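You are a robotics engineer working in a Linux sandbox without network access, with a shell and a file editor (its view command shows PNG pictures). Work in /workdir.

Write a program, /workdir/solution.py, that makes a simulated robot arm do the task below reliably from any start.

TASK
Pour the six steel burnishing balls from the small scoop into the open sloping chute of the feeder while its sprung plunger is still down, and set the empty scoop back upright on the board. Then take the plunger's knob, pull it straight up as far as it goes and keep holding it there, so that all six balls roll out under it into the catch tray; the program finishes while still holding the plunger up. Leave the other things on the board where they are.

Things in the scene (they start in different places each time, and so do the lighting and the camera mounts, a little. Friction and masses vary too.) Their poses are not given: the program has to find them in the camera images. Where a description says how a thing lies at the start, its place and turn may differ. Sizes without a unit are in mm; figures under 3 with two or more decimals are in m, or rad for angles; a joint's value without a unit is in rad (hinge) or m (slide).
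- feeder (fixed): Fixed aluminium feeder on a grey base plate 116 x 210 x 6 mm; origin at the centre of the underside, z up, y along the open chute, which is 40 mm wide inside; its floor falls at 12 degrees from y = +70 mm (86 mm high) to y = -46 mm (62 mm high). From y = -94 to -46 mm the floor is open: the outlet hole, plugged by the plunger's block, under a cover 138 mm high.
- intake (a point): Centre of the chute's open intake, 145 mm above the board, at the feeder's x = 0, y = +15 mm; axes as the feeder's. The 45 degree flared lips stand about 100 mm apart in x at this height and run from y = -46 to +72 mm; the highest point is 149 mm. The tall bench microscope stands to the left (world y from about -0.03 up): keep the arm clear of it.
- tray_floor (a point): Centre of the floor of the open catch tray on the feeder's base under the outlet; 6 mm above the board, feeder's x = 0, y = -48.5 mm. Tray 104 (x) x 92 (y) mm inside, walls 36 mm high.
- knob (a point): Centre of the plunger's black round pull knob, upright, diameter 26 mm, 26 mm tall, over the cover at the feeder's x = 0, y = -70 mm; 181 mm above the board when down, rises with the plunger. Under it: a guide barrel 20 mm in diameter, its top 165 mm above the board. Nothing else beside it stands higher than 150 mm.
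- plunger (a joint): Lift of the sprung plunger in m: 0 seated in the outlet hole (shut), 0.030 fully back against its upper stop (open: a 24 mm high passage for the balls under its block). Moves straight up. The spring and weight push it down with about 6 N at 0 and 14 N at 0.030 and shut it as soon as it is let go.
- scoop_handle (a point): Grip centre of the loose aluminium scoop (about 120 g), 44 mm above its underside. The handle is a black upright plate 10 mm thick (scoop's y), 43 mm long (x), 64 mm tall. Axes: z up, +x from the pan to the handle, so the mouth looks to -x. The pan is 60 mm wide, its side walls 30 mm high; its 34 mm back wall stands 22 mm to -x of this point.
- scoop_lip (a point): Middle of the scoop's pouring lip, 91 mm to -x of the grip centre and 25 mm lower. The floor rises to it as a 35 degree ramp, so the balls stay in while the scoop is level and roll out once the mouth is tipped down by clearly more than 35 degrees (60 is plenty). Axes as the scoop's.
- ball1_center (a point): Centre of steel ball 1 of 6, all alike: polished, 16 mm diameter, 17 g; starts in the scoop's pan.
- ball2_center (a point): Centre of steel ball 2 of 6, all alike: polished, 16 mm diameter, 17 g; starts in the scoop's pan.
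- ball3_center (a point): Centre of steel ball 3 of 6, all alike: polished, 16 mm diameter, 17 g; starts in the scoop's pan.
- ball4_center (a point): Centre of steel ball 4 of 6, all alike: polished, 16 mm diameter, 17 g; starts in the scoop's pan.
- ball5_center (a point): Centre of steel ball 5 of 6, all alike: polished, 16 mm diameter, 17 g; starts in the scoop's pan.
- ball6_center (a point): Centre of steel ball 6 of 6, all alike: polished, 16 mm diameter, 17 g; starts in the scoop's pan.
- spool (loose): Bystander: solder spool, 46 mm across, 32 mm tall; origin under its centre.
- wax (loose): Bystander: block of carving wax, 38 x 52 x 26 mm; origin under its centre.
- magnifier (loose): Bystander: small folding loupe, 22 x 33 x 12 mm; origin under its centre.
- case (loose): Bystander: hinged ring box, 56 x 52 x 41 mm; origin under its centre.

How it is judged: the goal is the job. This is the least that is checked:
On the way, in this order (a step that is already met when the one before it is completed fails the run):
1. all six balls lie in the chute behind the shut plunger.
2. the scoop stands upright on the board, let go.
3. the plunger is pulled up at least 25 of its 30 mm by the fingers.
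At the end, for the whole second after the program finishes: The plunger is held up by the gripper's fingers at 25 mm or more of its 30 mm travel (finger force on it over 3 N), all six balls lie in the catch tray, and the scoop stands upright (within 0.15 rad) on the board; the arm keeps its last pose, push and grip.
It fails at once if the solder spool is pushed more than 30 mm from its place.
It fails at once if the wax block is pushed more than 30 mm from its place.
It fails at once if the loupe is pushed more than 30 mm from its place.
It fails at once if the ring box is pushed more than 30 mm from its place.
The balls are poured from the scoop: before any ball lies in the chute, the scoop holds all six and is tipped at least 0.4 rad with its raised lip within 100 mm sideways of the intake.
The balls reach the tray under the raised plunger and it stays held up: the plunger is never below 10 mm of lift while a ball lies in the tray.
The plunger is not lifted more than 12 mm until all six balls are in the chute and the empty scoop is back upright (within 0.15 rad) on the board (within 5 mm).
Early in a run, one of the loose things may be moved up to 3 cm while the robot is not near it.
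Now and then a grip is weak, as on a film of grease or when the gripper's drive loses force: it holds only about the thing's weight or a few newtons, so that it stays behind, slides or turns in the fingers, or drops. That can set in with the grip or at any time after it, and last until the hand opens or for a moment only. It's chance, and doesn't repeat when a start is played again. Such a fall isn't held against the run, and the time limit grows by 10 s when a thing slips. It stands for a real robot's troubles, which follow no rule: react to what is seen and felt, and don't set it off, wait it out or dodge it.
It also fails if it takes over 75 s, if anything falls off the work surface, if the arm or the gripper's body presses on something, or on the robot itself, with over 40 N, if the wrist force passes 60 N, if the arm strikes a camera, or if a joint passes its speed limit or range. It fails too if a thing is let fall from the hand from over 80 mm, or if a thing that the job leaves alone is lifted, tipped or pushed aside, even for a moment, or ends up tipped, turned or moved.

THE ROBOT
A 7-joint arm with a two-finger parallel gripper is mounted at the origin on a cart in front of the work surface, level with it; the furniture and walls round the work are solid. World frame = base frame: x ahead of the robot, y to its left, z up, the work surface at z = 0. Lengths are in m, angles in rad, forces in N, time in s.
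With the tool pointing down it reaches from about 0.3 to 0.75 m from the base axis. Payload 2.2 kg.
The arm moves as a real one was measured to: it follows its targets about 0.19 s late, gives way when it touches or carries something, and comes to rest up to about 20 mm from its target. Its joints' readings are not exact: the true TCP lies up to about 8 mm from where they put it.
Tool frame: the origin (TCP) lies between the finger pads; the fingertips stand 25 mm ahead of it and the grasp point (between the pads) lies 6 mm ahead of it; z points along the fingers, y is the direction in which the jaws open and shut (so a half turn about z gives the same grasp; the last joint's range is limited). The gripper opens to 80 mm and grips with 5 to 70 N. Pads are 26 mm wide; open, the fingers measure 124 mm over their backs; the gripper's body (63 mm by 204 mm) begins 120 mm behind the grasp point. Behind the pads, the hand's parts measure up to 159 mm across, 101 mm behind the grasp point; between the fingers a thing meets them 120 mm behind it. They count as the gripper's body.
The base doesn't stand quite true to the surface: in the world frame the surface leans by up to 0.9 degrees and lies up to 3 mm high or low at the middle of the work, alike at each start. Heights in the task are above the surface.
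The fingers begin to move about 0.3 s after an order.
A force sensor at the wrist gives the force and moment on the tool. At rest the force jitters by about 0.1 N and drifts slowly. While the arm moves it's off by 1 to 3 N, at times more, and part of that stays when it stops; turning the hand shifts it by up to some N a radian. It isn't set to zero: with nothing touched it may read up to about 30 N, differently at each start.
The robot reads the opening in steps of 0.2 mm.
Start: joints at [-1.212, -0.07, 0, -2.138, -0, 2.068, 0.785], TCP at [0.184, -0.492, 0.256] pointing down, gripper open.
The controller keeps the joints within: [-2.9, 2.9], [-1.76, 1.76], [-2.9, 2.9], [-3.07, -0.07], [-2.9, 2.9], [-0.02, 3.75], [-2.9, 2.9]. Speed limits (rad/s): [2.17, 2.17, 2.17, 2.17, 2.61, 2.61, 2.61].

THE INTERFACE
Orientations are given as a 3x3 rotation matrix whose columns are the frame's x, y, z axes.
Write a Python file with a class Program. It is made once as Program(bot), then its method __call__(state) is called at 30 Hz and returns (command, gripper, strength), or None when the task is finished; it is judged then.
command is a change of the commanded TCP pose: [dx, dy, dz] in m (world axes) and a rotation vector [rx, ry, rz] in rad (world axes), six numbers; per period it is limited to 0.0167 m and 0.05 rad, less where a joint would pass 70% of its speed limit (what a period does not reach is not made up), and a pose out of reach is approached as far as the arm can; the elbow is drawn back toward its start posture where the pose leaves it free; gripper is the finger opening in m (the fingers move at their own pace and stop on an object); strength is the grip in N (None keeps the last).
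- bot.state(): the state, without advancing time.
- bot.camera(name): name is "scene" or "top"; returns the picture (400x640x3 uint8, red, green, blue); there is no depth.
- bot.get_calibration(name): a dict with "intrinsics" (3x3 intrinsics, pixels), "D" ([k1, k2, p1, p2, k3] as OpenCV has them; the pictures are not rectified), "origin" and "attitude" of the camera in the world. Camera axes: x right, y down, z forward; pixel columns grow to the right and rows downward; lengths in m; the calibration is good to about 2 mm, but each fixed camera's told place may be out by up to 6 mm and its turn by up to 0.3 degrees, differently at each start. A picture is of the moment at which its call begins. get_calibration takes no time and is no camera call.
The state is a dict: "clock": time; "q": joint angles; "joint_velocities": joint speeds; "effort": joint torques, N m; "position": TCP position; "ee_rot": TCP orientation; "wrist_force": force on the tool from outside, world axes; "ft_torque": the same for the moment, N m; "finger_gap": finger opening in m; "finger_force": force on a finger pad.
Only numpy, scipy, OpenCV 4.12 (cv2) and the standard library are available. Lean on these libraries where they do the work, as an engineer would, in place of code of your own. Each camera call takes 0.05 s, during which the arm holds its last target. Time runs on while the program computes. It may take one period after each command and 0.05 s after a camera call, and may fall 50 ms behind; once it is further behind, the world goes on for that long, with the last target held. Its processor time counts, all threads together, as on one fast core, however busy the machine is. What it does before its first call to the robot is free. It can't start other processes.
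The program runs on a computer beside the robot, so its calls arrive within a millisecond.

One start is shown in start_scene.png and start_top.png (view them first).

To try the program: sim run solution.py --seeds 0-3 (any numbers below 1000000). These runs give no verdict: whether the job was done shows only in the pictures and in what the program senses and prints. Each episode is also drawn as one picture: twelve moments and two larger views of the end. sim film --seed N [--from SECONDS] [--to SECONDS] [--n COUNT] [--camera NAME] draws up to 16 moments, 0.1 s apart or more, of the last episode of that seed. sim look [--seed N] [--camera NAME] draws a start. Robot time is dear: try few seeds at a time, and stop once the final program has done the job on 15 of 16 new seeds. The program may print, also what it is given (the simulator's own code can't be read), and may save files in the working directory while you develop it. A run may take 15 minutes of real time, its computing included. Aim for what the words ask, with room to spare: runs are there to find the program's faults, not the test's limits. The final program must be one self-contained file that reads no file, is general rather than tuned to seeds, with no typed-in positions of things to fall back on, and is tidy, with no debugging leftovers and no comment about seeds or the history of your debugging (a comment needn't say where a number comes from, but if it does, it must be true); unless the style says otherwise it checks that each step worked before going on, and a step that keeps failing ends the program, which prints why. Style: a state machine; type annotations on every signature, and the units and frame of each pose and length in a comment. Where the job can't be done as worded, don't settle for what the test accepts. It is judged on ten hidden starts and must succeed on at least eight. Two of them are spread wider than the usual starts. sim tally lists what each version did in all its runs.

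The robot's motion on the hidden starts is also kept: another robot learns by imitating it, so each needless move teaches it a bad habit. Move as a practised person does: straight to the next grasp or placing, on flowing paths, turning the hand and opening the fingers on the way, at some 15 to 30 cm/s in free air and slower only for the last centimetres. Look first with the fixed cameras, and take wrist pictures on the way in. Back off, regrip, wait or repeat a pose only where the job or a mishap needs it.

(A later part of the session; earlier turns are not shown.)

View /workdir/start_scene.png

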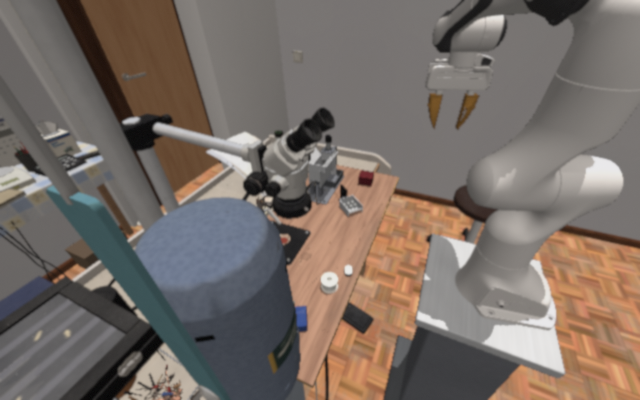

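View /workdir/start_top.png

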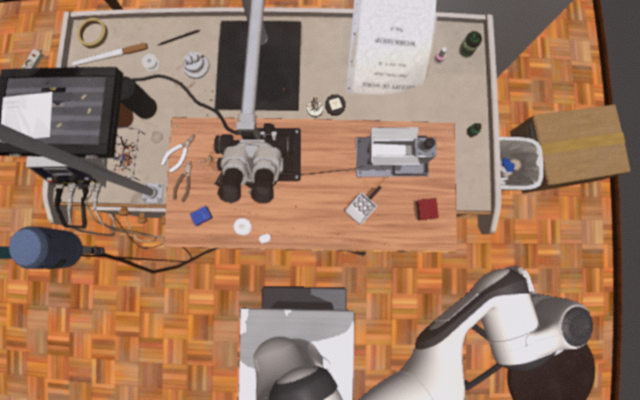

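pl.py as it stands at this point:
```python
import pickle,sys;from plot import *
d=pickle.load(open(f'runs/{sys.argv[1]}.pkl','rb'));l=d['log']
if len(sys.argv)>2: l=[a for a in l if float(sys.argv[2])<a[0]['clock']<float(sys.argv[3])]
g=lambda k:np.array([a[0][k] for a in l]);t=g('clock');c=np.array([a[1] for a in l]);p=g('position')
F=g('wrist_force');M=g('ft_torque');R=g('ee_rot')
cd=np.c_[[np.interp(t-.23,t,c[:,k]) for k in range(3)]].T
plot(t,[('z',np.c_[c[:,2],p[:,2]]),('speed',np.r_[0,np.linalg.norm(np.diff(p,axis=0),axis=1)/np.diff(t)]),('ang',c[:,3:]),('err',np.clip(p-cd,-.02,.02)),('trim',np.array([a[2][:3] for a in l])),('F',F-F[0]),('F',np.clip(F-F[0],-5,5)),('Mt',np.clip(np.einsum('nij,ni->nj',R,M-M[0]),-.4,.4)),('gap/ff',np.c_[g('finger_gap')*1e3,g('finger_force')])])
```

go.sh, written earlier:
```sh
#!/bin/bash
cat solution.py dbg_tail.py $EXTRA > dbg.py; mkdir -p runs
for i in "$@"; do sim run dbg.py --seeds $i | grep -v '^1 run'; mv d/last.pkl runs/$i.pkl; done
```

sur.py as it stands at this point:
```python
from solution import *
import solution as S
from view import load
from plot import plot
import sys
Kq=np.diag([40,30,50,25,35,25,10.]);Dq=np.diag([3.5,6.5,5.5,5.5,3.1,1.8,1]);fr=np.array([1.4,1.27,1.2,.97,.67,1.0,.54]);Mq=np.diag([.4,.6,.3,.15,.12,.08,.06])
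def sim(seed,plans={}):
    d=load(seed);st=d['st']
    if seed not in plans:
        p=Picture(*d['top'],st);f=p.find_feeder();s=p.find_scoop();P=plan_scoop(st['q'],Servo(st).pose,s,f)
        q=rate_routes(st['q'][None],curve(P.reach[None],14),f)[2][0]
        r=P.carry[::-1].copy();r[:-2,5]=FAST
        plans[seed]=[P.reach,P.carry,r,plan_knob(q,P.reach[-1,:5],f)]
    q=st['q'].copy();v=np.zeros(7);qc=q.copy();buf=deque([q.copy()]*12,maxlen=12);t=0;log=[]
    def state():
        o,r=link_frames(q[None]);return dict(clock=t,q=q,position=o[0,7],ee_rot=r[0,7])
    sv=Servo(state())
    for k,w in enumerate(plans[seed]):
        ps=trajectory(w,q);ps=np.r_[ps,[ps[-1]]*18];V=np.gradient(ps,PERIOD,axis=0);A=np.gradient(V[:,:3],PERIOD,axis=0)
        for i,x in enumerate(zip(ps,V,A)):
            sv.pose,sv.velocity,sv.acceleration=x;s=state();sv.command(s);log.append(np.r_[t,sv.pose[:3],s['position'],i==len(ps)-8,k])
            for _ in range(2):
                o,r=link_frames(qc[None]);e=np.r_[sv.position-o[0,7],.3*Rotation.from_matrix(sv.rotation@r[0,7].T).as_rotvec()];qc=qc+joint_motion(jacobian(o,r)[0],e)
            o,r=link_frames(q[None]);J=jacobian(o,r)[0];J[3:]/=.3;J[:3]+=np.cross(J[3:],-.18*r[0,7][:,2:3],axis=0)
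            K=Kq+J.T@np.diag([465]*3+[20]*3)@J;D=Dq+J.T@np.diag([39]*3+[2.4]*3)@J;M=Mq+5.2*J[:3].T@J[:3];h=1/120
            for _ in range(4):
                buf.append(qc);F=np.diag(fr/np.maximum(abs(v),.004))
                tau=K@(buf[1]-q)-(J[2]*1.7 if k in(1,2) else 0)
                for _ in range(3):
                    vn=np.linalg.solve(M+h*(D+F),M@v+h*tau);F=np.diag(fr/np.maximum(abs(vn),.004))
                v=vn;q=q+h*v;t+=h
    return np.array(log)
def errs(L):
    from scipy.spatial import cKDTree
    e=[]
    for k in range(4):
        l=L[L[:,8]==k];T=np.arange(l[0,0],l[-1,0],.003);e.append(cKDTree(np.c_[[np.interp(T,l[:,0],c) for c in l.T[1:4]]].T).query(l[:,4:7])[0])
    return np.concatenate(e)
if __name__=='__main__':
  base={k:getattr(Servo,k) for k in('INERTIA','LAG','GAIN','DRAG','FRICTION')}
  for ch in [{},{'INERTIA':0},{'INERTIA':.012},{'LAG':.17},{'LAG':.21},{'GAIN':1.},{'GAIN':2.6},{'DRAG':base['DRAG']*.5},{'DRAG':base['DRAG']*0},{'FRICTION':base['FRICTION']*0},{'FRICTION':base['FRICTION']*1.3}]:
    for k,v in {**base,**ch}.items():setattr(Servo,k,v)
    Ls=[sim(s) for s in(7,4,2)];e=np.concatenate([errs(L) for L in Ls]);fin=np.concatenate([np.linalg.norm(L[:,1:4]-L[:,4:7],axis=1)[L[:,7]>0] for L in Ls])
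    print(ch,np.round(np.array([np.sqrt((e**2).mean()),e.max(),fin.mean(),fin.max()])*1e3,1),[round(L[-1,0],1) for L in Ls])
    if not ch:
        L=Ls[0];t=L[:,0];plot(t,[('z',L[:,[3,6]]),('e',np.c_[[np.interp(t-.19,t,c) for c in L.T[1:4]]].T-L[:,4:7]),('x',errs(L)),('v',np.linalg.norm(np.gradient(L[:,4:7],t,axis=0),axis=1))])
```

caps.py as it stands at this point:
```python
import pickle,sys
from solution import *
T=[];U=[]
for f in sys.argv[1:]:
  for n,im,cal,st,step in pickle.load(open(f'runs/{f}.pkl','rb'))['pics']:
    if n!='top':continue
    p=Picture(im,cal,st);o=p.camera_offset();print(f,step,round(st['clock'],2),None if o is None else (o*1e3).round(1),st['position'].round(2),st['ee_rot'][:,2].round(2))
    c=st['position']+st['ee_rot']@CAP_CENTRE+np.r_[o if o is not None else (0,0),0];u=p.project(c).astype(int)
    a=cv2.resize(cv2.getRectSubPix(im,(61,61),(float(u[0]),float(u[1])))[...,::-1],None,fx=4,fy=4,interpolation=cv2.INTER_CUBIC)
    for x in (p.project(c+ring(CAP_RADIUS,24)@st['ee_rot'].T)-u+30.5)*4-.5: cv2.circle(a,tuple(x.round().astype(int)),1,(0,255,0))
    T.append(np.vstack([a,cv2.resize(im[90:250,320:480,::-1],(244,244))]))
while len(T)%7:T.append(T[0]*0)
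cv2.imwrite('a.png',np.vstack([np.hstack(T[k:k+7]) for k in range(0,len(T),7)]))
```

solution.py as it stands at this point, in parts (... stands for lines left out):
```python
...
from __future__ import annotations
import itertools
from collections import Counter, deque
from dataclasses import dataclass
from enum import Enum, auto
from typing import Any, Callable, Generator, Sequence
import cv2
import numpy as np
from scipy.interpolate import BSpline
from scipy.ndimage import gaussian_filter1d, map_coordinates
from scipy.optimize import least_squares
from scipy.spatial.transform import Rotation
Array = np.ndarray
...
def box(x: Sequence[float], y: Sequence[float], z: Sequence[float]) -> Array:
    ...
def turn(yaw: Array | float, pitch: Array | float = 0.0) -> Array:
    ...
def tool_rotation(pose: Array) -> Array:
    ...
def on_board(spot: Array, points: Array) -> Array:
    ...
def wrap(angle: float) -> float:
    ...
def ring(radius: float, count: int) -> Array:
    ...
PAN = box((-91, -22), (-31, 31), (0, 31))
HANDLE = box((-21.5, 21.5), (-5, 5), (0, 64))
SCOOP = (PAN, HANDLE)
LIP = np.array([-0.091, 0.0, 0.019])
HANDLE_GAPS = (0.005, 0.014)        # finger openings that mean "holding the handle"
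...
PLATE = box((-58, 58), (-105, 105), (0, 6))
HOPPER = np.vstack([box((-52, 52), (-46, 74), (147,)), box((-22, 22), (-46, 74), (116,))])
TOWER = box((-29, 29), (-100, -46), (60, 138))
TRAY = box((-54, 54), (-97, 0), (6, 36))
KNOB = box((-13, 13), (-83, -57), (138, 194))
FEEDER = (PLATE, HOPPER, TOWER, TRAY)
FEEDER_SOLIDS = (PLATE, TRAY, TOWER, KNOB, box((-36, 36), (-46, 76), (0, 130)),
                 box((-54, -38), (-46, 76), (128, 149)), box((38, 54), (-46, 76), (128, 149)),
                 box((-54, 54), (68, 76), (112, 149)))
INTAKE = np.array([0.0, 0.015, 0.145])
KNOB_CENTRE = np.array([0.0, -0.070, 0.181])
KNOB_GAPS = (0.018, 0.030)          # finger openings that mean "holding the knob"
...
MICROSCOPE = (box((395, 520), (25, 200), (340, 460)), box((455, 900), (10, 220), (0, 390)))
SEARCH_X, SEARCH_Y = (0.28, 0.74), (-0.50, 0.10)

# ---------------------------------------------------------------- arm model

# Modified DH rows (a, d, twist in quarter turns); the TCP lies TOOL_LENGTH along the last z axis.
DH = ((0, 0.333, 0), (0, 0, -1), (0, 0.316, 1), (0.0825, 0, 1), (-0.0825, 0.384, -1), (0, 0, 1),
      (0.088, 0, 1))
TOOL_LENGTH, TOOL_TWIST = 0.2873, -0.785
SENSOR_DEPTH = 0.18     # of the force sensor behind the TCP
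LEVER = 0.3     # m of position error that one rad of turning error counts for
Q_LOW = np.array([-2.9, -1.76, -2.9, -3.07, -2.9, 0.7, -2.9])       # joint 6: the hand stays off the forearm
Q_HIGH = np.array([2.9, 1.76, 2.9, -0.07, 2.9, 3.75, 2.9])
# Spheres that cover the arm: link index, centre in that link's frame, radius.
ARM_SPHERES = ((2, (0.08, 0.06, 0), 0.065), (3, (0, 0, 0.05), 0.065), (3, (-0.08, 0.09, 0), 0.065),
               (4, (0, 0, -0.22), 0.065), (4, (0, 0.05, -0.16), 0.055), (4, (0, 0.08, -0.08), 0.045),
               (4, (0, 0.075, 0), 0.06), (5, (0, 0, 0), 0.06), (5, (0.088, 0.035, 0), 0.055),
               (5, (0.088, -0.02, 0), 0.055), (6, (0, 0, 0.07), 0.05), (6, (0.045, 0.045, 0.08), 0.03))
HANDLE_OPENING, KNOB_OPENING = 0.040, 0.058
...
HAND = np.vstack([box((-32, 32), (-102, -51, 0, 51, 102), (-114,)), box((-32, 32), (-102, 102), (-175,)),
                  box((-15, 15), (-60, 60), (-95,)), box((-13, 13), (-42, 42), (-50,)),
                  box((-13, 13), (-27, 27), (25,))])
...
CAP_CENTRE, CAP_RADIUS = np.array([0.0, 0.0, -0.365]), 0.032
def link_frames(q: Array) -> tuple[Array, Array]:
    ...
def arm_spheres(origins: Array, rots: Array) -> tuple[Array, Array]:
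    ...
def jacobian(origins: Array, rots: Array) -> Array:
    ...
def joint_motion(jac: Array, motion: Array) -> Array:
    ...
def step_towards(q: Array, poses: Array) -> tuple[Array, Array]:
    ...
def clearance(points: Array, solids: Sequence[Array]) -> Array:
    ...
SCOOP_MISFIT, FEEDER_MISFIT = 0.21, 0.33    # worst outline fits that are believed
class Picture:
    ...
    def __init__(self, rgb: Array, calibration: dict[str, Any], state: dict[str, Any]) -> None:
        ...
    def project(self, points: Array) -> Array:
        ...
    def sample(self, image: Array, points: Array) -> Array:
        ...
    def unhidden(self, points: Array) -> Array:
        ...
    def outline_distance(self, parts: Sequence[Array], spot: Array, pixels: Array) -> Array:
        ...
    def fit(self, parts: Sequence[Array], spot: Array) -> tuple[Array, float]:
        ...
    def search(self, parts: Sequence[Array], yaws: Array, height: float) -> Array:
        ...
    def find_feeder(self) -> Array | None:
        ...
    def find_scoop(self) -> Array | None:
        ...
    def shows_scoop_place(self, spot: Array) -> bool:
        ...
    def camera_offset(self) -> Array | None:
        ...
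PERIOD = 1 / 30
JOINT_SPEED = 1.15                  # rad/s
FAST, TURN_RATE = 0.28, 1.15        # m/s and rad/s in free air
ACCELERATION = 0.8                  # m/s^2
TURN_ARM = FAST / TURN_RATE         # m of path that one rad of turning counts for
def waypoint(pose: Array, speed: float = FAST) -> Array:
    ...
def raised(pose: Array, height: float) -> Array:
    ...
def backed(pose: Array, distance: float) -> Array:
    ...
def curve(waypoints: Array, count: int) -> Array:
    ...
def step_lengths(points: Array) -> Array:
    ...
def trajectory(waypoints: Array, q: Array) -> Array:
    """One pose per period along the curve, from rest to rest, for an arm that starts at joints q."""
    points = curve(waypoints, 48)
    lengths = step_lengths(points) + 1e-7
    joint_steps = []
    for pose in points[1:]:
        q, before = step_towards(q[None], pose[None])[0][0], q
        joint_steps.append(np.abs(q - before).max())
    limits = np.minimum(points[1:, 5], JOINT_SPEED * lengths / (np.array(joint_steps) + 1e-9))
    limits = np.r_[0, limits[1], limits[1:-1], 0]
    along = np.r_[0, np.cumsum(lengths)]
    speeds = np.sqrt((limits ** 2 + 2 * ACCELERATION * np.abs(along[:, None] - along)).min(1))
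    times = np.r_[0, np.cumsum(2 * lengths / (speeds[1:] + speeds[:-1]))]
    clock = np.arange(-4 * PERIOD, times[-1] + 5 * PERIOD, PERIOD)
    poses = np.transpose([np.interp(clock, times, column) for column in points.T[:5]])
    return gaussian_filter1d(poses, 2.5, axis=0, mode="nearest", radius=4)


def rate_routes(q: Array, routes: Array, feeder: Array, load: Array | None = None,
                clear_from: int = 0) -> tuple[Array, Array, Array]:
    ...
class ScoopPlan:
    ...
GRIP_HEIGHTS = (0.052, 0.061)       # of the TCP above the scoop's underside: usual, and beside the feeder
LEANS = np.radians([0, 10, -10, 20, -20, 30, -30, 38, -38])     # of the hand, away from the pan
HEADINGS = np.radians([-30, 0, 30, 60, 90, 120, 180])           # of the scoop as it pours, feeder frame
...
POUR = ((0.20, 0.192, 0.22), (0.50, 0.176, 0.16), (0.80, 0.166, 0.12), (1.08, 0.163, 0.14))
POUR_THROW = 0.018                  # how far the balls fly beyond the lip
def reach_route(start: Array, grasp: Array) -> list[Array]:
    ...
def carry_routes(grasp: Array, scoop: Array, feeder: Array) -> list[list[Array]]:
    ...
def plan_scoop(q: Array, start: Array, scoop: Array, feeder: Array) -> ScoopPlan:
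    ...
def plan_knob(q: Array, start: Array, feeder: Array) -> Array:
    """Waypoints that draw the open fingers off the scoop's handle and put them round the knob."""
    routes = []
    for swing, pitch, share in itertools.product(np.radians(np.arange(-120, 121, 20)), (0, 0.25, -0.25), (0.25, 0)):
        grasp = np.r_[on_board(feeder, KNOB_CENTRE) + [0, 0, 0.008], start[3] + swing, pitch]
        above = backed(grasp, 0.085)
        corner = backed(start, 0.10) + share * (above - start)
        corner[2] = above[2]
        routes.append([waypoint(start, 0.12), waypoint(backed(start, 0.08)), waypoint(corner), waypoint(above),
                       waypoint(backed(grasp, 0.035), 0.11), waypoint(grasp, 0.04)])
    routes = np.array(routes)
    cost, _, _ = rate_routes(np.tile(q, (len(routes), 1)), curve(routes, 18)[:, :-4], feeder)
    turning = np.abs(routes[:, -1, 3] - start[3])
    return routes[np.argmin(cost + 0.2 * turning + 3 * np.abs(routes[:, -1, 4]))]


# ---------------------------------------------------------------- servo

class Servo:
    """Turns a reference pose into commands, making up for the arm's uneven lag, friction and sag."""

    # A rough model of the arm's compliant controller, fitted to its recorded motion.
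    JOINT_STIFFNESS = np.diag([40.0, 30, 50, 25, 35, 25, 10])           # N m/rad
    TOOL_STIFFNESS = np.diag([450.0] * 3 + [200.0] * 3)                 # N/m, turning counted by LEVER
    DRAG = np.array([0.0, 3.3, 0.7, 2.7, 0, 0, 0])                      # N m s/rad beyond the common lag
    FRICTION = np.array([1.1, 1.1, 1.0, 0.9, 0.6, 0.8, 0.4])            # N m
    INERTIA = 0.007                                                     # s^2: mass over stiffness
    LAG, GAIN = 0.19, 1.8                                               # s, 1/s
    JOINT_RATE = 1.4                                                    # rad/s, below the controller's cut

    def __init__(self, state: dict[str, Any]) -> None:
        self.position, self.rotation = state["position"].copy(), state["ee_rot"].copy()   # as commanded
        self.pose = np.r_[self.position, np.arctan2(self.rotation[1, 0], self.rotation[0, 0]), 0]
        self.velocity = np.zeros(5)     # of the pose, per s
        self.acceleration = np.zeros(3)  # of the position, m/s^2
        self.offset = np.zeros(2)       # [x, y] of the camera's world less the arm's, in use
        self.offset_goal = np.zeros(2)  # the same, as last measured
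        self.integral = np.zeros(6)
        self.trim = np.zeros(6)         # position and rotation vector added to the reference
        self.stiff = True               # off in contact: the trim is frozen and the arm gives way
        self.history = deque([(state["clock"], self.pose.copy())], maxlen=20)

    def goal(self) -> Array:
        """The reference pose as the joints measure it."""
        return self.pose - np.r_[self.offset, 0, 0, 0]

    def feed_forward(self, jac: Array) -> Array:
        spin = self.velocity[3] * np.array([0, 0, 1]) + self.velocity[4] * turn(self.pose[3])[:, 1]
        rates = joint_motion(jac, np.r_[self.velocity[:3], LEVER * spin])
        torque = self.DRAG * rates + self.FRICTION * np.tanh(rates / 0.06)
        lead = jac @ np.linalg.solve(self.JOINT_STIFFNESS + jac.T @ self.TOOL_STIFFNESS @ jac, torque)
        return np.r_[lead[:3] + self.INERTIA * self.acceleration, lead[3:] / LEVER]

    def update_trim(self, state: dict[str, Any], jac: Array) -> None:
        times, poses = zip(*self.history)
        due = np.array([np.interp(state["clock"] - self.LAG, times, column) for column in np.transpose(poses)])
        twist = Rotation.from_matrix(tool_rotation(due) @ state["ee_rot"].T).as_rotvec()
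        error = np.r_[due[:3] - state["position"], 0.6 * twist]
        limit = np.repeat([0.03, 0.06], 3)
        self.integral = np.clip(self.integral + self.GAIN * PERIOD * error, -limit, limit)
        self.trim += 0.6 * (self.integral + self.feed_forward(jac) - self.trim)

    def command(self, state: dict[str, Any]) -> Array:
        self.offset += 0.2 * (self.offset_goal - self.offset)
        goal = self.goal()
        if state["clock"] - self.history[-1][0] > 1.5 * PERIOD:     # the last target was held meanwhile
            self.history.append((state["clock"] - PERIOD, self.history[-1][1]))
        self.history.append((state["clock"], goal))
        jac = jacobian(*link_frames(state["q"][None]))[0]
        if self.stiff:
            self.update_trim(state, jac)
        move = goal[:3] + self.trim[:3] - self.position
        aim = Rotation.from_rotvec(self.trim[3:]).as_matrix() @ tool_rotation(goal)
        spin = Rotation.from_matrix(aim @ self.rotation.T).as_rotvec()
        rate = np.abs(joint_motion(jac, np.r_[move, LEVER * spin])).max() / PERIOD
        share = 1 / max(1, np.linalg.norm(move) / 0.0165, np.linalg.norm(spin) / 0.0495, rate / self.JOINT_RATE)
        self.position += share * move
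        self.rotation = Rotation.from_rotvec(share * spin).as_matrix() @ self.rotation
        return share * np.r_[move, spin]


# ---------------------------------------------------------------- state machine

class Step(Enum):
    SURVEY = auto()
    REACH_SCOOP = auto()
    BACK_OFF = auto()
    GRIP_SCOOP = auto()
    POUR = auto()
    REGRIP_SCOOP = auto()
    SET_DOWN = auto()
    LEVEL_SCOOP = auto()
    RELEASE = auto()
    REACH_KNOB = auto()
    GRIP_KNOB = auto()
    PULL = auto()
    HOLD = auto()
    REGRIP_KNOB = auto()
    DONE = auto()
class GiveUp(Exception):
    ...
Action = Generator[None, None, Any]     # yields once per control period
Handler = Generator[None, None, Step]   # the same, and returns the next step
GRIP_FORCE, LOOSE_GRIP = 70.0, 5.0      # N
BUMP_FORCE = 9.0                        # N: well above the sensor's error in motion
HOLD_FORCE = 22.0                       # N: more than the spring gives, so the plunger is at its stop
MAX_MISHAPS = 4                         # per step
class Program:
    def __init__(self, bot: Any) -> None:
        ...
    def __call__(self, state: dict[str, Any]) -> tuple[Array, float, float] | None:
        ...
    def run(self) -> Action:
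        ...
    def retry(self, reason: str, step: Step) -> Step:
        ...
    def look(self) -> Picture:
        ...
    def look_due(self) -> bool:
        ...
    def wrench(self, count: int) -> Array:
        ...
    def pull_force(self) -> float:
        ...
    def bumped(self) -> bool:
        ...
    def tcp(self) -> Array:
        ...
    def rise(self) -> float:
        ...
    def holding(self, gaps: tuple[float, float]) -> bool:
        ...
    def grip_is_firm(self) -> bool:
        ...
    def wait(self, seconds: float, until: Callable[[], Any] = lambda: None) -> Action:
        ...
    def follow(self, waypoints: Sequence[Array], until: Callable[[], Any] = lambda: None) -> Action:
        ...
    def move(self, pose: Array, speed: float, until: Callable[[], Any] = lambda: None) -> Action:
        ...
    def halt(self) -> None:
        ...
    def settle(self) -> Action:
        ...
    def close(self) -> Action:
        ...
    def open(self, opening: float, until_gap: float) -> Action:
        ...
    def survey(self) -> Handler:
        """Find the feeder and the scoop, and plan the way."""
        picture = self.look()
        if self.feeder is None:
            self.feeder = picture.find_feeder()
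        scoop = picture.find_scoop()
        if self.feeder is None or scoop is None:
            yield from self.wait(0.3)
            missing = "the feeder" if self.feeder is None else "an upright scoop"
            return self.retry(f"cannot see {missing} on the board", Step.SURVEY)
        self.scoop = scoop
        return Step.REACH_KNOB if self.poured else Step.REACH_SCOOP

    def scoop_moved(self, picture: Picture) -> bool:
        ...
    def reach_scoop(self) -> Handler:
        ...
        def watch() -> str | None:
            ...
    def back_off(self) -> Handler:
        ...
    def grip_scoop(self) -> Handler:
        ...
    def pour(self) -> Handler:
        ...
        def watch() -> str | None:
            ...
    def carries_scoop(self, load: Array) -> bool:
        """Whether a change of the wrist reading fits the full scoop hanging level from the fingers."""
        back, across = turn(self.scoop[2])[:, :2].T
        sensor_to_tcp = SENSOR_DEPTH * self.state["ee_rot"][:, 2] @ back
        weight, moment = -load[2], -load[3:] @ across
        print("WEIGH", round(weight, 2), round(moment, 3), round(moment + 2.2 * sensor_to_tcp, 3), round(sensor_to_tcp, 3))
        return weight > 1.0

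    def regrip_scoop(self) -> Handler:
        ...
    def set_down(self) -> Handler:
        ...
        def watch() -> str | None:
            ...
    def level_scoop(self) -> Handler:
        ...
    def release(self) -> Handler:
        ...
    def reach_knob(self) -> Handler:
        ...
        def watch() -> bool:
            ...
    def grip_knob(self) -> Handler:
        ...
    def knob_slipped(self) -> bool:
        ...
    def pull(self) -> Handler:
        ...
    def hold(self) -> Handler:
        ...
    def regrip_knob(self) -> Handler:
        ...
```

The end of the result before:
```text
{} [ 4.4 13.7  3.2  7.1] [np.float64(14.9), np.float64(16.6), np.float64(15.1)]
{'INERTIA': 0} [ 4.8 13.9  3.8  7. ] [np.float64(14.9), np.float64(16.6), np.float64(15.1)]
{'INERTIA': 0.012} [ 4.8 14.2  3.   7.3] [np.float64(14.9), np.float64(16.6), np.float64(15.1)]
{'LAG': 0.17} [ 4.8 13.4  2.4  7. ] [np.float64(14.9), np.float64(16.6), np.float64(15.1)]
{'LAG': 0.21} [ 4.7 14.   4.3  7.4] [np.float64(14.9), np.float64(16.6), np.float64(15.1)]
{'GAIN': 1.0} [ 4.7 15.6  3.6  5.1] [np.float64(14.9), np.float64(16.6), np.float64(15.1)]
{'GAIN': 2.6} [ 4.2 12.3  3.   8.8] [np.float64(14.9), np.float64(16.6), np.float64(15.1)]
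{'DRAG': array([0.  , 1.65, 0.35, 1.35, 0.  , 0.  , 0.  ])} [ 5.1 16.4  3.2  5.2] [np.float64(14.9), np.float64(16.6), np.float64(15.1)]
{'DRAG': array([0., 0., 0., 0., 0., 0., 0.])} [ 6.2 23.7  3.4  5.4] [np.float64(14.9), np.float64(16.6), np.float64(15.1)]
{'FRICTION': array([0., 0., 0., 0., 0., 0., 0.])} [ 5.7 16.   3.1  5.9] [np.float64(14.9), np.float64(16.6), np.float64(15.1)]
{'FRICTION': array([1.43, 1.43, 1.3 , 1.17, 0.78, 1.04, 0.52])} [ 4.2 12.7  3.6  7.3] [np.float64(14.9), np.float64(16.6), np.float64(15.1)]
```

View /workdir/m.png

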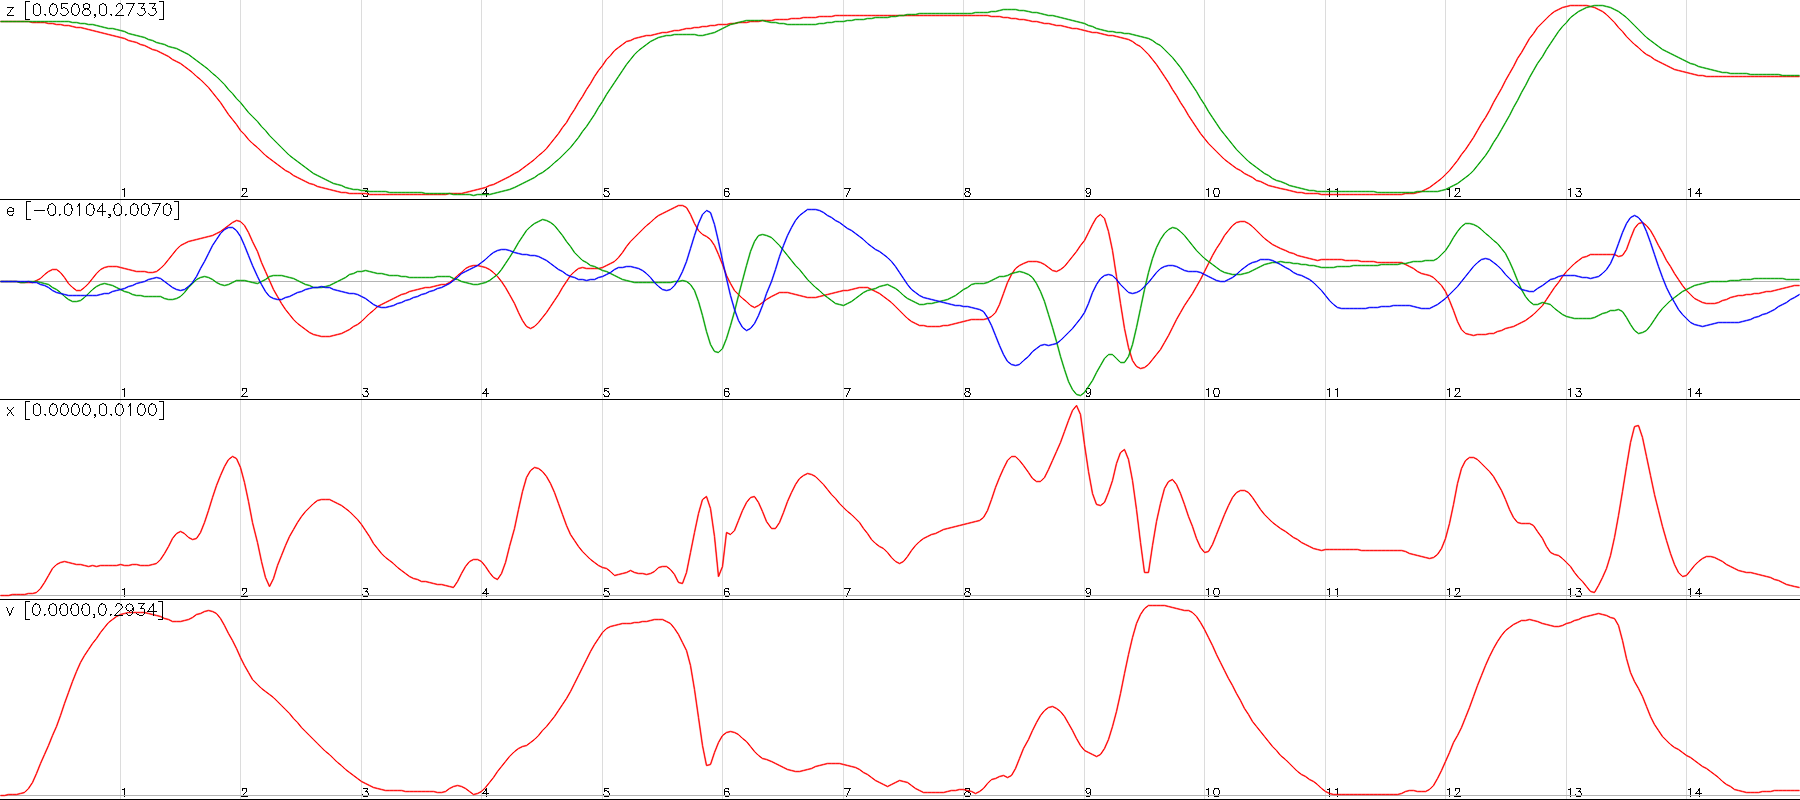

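```bash
cd /workdir; python3 - <<'E'
s=open('solution.py').read()
s=s.replace('''    limits = np.r_[0, limits[1], limits[1:-1], 0]
''','''    headings = np.diff(points[:, :5], axis=0) * [1, 1, 1, TURN_ARM, TURN_ARM] / lengths[:, None]
    bends = np.linalg.norm(np.diff(headings, axis=0), axis=1) / lengths[1:] + 1e-9
    limits = np.r_[0, np.minimum(limits[1:], np.sqrt(ACCELERATION / bends)), 0]
''')
s=s.replace('''        lead = jac @ np.linalg.solve(self.JOINT_STIFFNESS + jac.T @ self.TOOL_STIFFNESS @ jac, torque)
''','''        to_flange = -FLANGE_DEPTH * tool_rotation(self.pose)[:, 2:]
        flange = np.r_[jac[:3] + np.cross(jac[3:] / LEVER, to_flange, axis=0), jac[3:] / LEVER]
        lead = jac @ np.linalg.solve(self.JOINT_STIFFNESS + flange.T @ self.FLANGE_STIFFNESS @ flange, torque)
''')
s=s.replace("TOOL_STIFFNESS = np.diag([450.0] * 3 + [200.0] * 3)                 # N/m, turning counted by LEVER","FLANGE_STIFFNESS = np.diag([450.0] * 3 + [20.0] * 3)                # N/m and N m/rad")
s=s.replace("SENSOR_DEPTH = 0.18     # of the force sensor behind the TCP","FLANGE_DEPTH = 0.18     # of the flange and its force sensor behind the TCP").replace("SENSOR_DEPTH","FLANGE_DEPTH")
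s=s.replace("[1.1, 1.1, 1.0, 0.9, 0.6, 0.8, 0.4]","[1.3, 1.2, 1.1, 0.9, 0.6, 0.9, 0.5]").replace("0.19, 1.8 ","0.18, 2.0 ")
open('solution.py','w').write(s)
E
OMP_NUM_THREADS=1 python3 sur.py | cut -c1-130; sed -i 's/^    if not ch:/    if not ch:/' sur.py; ./go.sh 4 13 ; python3 pl.py 13
```

View /workdir/m.png

```text
{} [ 3.5 14.1  2.5  3.8] [np.float64(15.7), np.float64(17.4), np.float64(15.9)]
{'INERTIA': 0} [ 4.2 14.2  3.1  4. ] [np.float64(15.7), np.float64(17.4), np.float64(15.9)]
{'INERTIA': 0.012} [ 3.7 14.   2.4  4. ] [np.float64(15.7), np.float64(17.4), np.float64(15.9)]
{'LAG': 0.17} [ 3.8 14.4  2.   3.6] [np.float64(15.7), np.float64(17.4), np.float64(15.9)]
{'LAG': 0.21} [ 3.7 13.1  3.8  4.6] [np.float64(15.7), np.float64(17.4), np.float64(15.9)]
{'GAIN': 1.0} [ 3.3 12.   2.9  5. ] [np.float64(15.7), np.float64(17.4), np.float64(15.9)]
{'GAIN': 2.6} [ 3.7 16.4  2.7  4.7] [np.float64(15.7), np.float64(17.4), np.float64(15.9)]
{'DRAG': array([0.  , 1.65, 0.35, 1.35, 0.  , 0.  , 0.  ])} [ 4.5 12.7  2.2  4.4] [np.float64(15.7), np.float64(17.4), np.float64(
{'DRAG': array([0., 0., 0., 0., 0., 0., 0.])} [ 6.  19.4  2.1  5.7] [np.float64(15.7), np.float64(17.4), np.float64(15.9)]
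{'FRICTION': array([0., 0., 0., 0., 0., 0., 0.])} [ 5.6 15.   3.3  7.1] [np.float64(15.7), np.float64(17.4), np.float64(15.9)]
{'FRICTION': array([1.69, 1.56, 1.43, 1.17, 0.78, 1.17, 0.65])} [ 3.2 14.2  3.1  4.2] [np.float64(15.7), np.float64(17.4), np.floa
seed 4: ran (24.67 s, 0.22 s of it while the program computed)
  peaks (forces smoothed over 0.04 s; joint_speed as a share of its limit): {'wrist_N': 22.06, 'joint_speed': 0.49}
  printed:
    3.37 GRIP_SCOOP gap 40.0 off [-9.  4.] err [-0.9  1.   1.4]
       POUR err [-1.4 -0.   0.8] gap 7.9
    WEIGH 2.32 0.085 0.086 0.001
    TOUCH touch -0.0001 -1.9
    14.20 RELEASE gap 7.9 off [-9.  4.] err [0. 0. 0.]
    17.65 GRIP_KNOB gap 57.9 off [-11.2   4.8] err [ 0.6 -0.4  1.3]
       PULL err [-2.3  0.6 -4. ] gap 22.4
    HOLD 0.0315 [  0.9  -2.  -22. ]
    Done: the plunger is held at its upper stop.
    20.82 DONE gap 22.4 off [-11.2   4.8] err [ -2.2   0.2 -47.6]
seed 4 drawn, picture: /workdir/pics/film_30_4.png
seed 13: ran (23.55 s, 0.22 s of it while the program computed)
  peaks (forces smoothed over 0.04 s; joint_speed as a share of its limit): {'wrist_N': 22.01, 'joint_speed': 0.55}
  printed:
    4.05 GRIP_SCOOP gap 40.0 off [0.2 2.6] err [-1.2  2.1  1. ]
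       POUR err [-0.9  0.1  0.4] gap 7.9
    WEIGH 3.06 -0.387 -0.144 0.11
    TOUCH touch -0.0 -1.9
    12.65 RELEASE gap 7.9 off [0.2 2.6] err [0. 0. 0.]
    16.43 GRIP_KNOB gap 57.9 off [-1.   1.4] err [-0.6 -1.5  1. ]
       PULL err [ 0.1 -1.1 -3.1] gap 22.4
    HOLD 0.0312 [  2.6  -1.8 -22.1]
    Done: the plunger is held at its upper stop.
    19.57 DONE gap 22.4 off [-1.   1.4] err [  0.   -1.4 -46.5]
seed 13 drawn, picture: /workdir/pics/film_31_13.png
```

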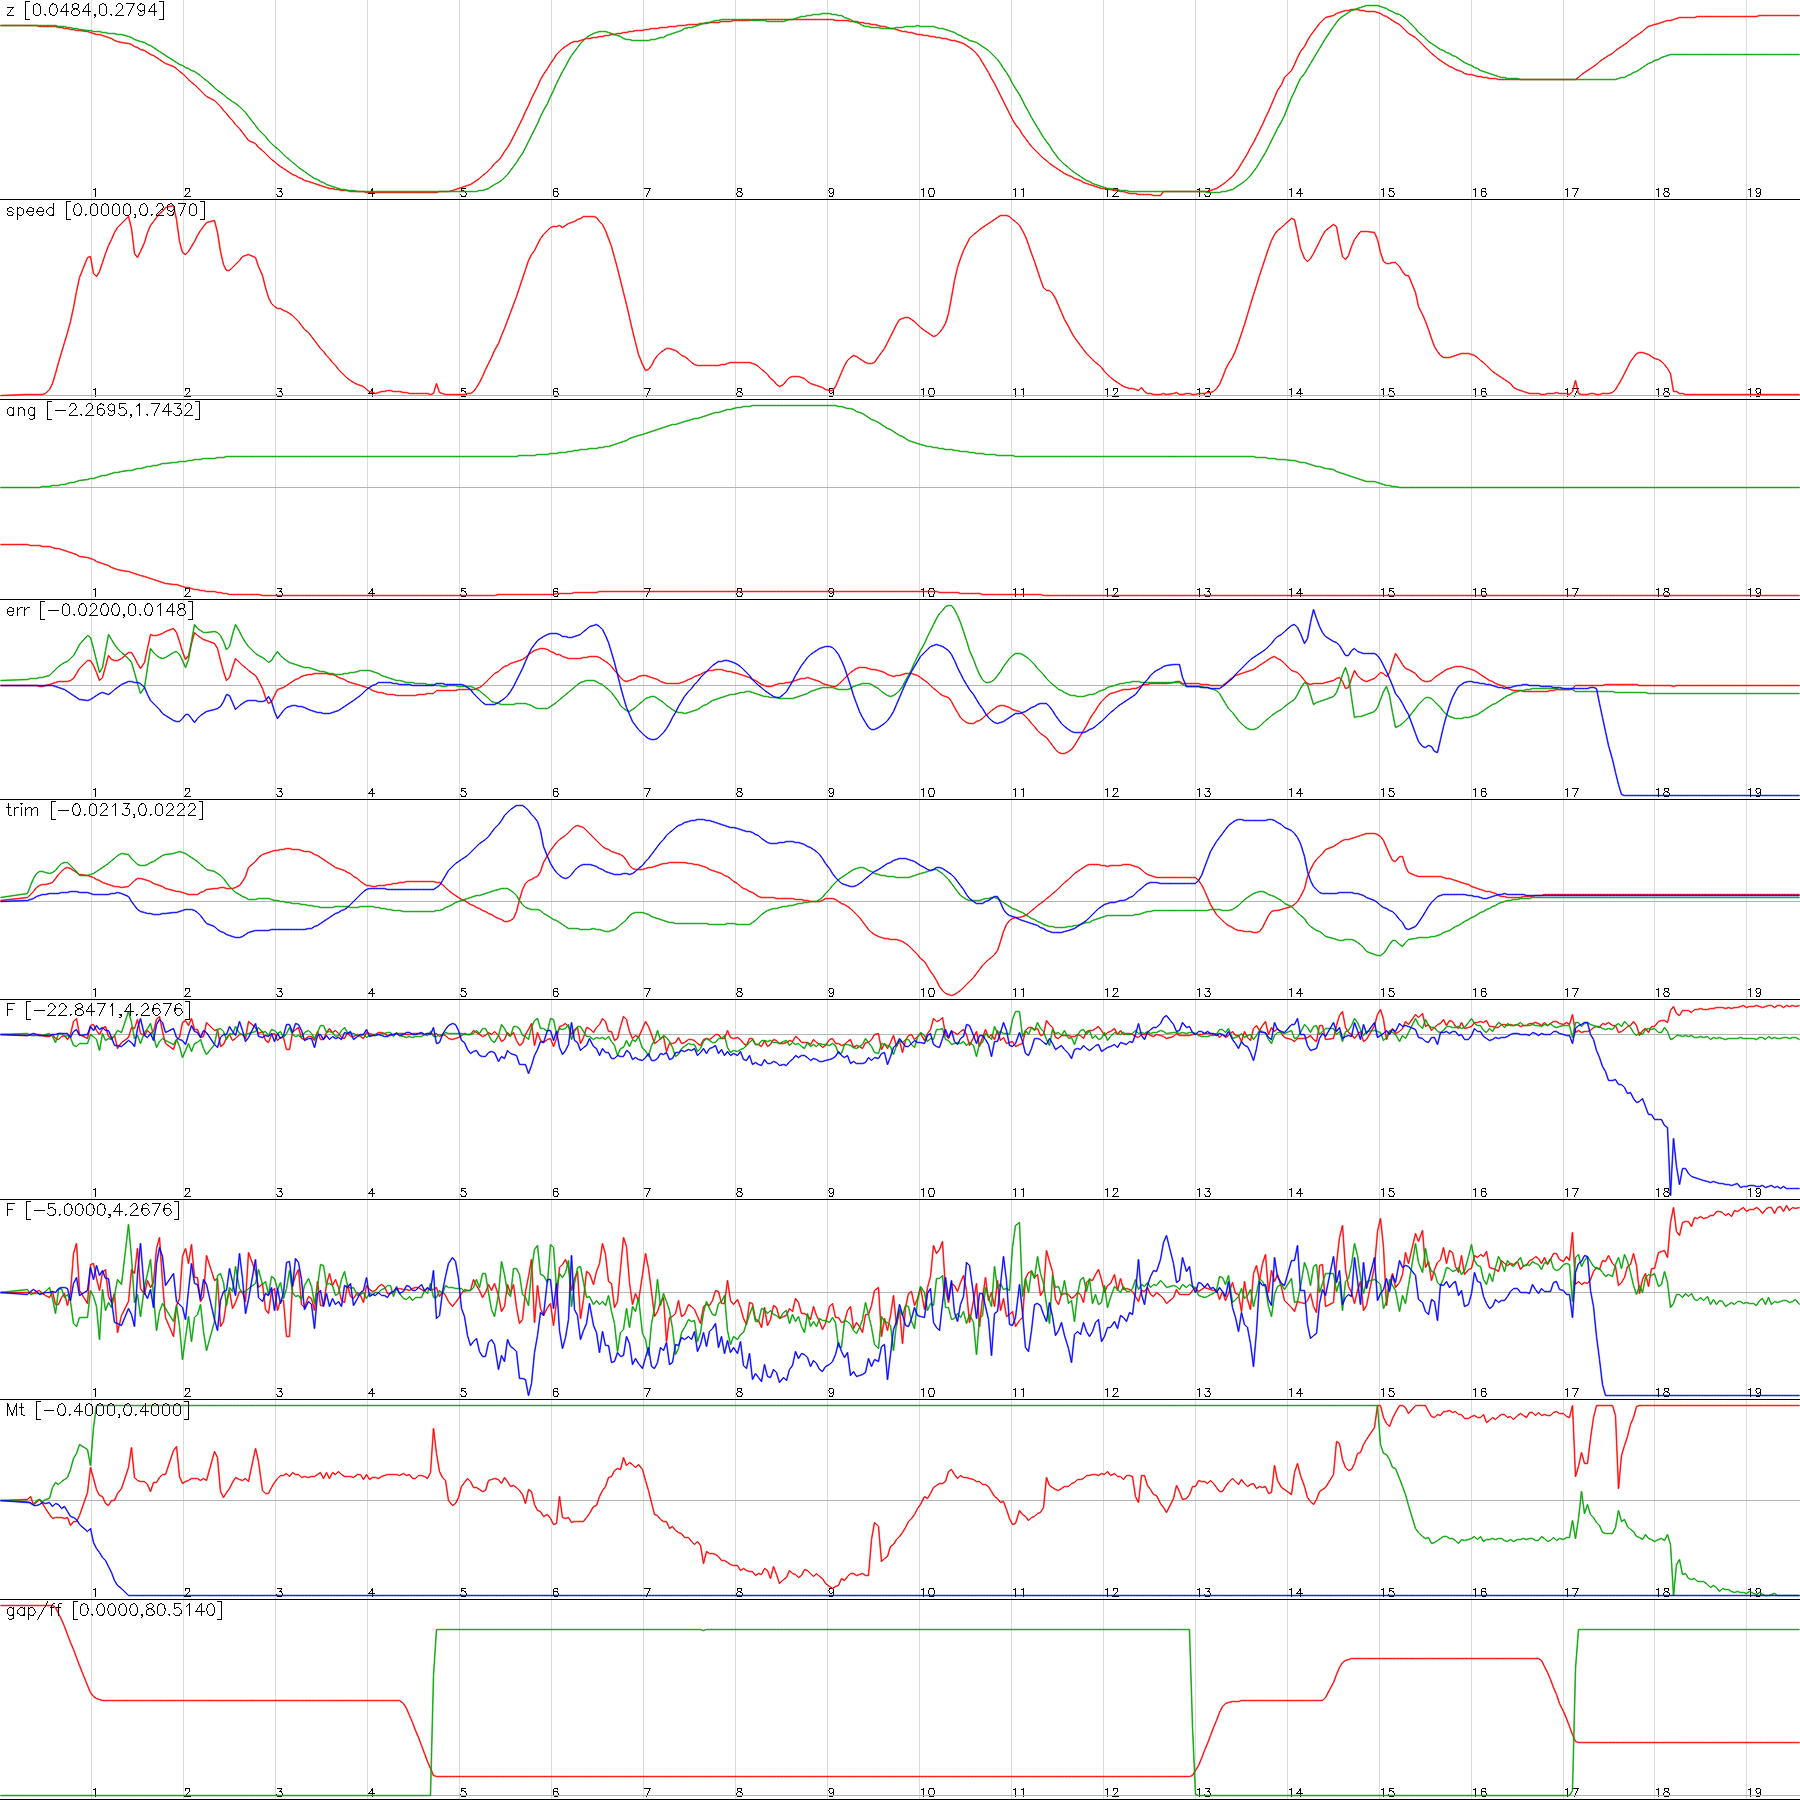

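```bash
cd /workdir; cat > res.py <<'E'
import pickle,sys
from solution import *
rows=[]
def orth(p,spot,xs,ys,z,r=.0005):
    X,Y=np.meshgrid(np.arange(xs[1],xs[0],-r),np.arange(ys[1],ys[0],-r),indexing='ij')
    return cv2.remap(p.rgb,p.project(on_board(spot,np.stack([X,Y,X*0+z],-1))).astype(np.float32),None,cv2.INTER_CUBIC)[...,::-1]
def pic(x):
    p=Picture(*x[1:4]);p.rgb=x[1];return p
for f in sys.argv[1:]:
    d=pickle.load(open(f'runs/{f}.pkl','rb'));P=[x for x in d['pics'] if x[0]=='top']
    rel=[x for x in P if x[4] in('RELEASE','REACH_KNOB')] or P[-1:]
    pts=on_board(d['feeder'],box((-10,15),(-40,10),(75,)))
    rel=max(rel,key=lambda x:pic(x).unhidden(pts).sum())
    t=[orth(pic(x),d['feeder'],(-.06,.05),(-.08,.06),.075) for x in(rel,P[-1])]+[orth(pic(P[-1]),d['scoop'],(-.11,.04),(-.06,.06),.02,.00068)]
    t=[cv2.resize(a,(a.shape[1]*220//a.shape[0],220)) for a in t]+[cv2.resize(P[-1][1][90:270,230:480,::-1],(260,220))]
    a=np.hstack(t).copy();cv2.putText(a,f,(3,20),0,.7,(0,255,0),2);rows.append(cv2.resize(a,(990,220)))
if len(rows)%2:rows.append(rows[0]*0)
cv2.imwrite('a.png',np.vstack([np.hstack(rows[k:k+2]) for k in range(0,len(rows),2)]))
E
python3 res.py 7 4 13; sim film --seed 4 --from 7.5 --to 10 --n 8 --camera scene
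```

View /workdir/a.png

```text
picture: /workdir/pics/part_1_4.png
```

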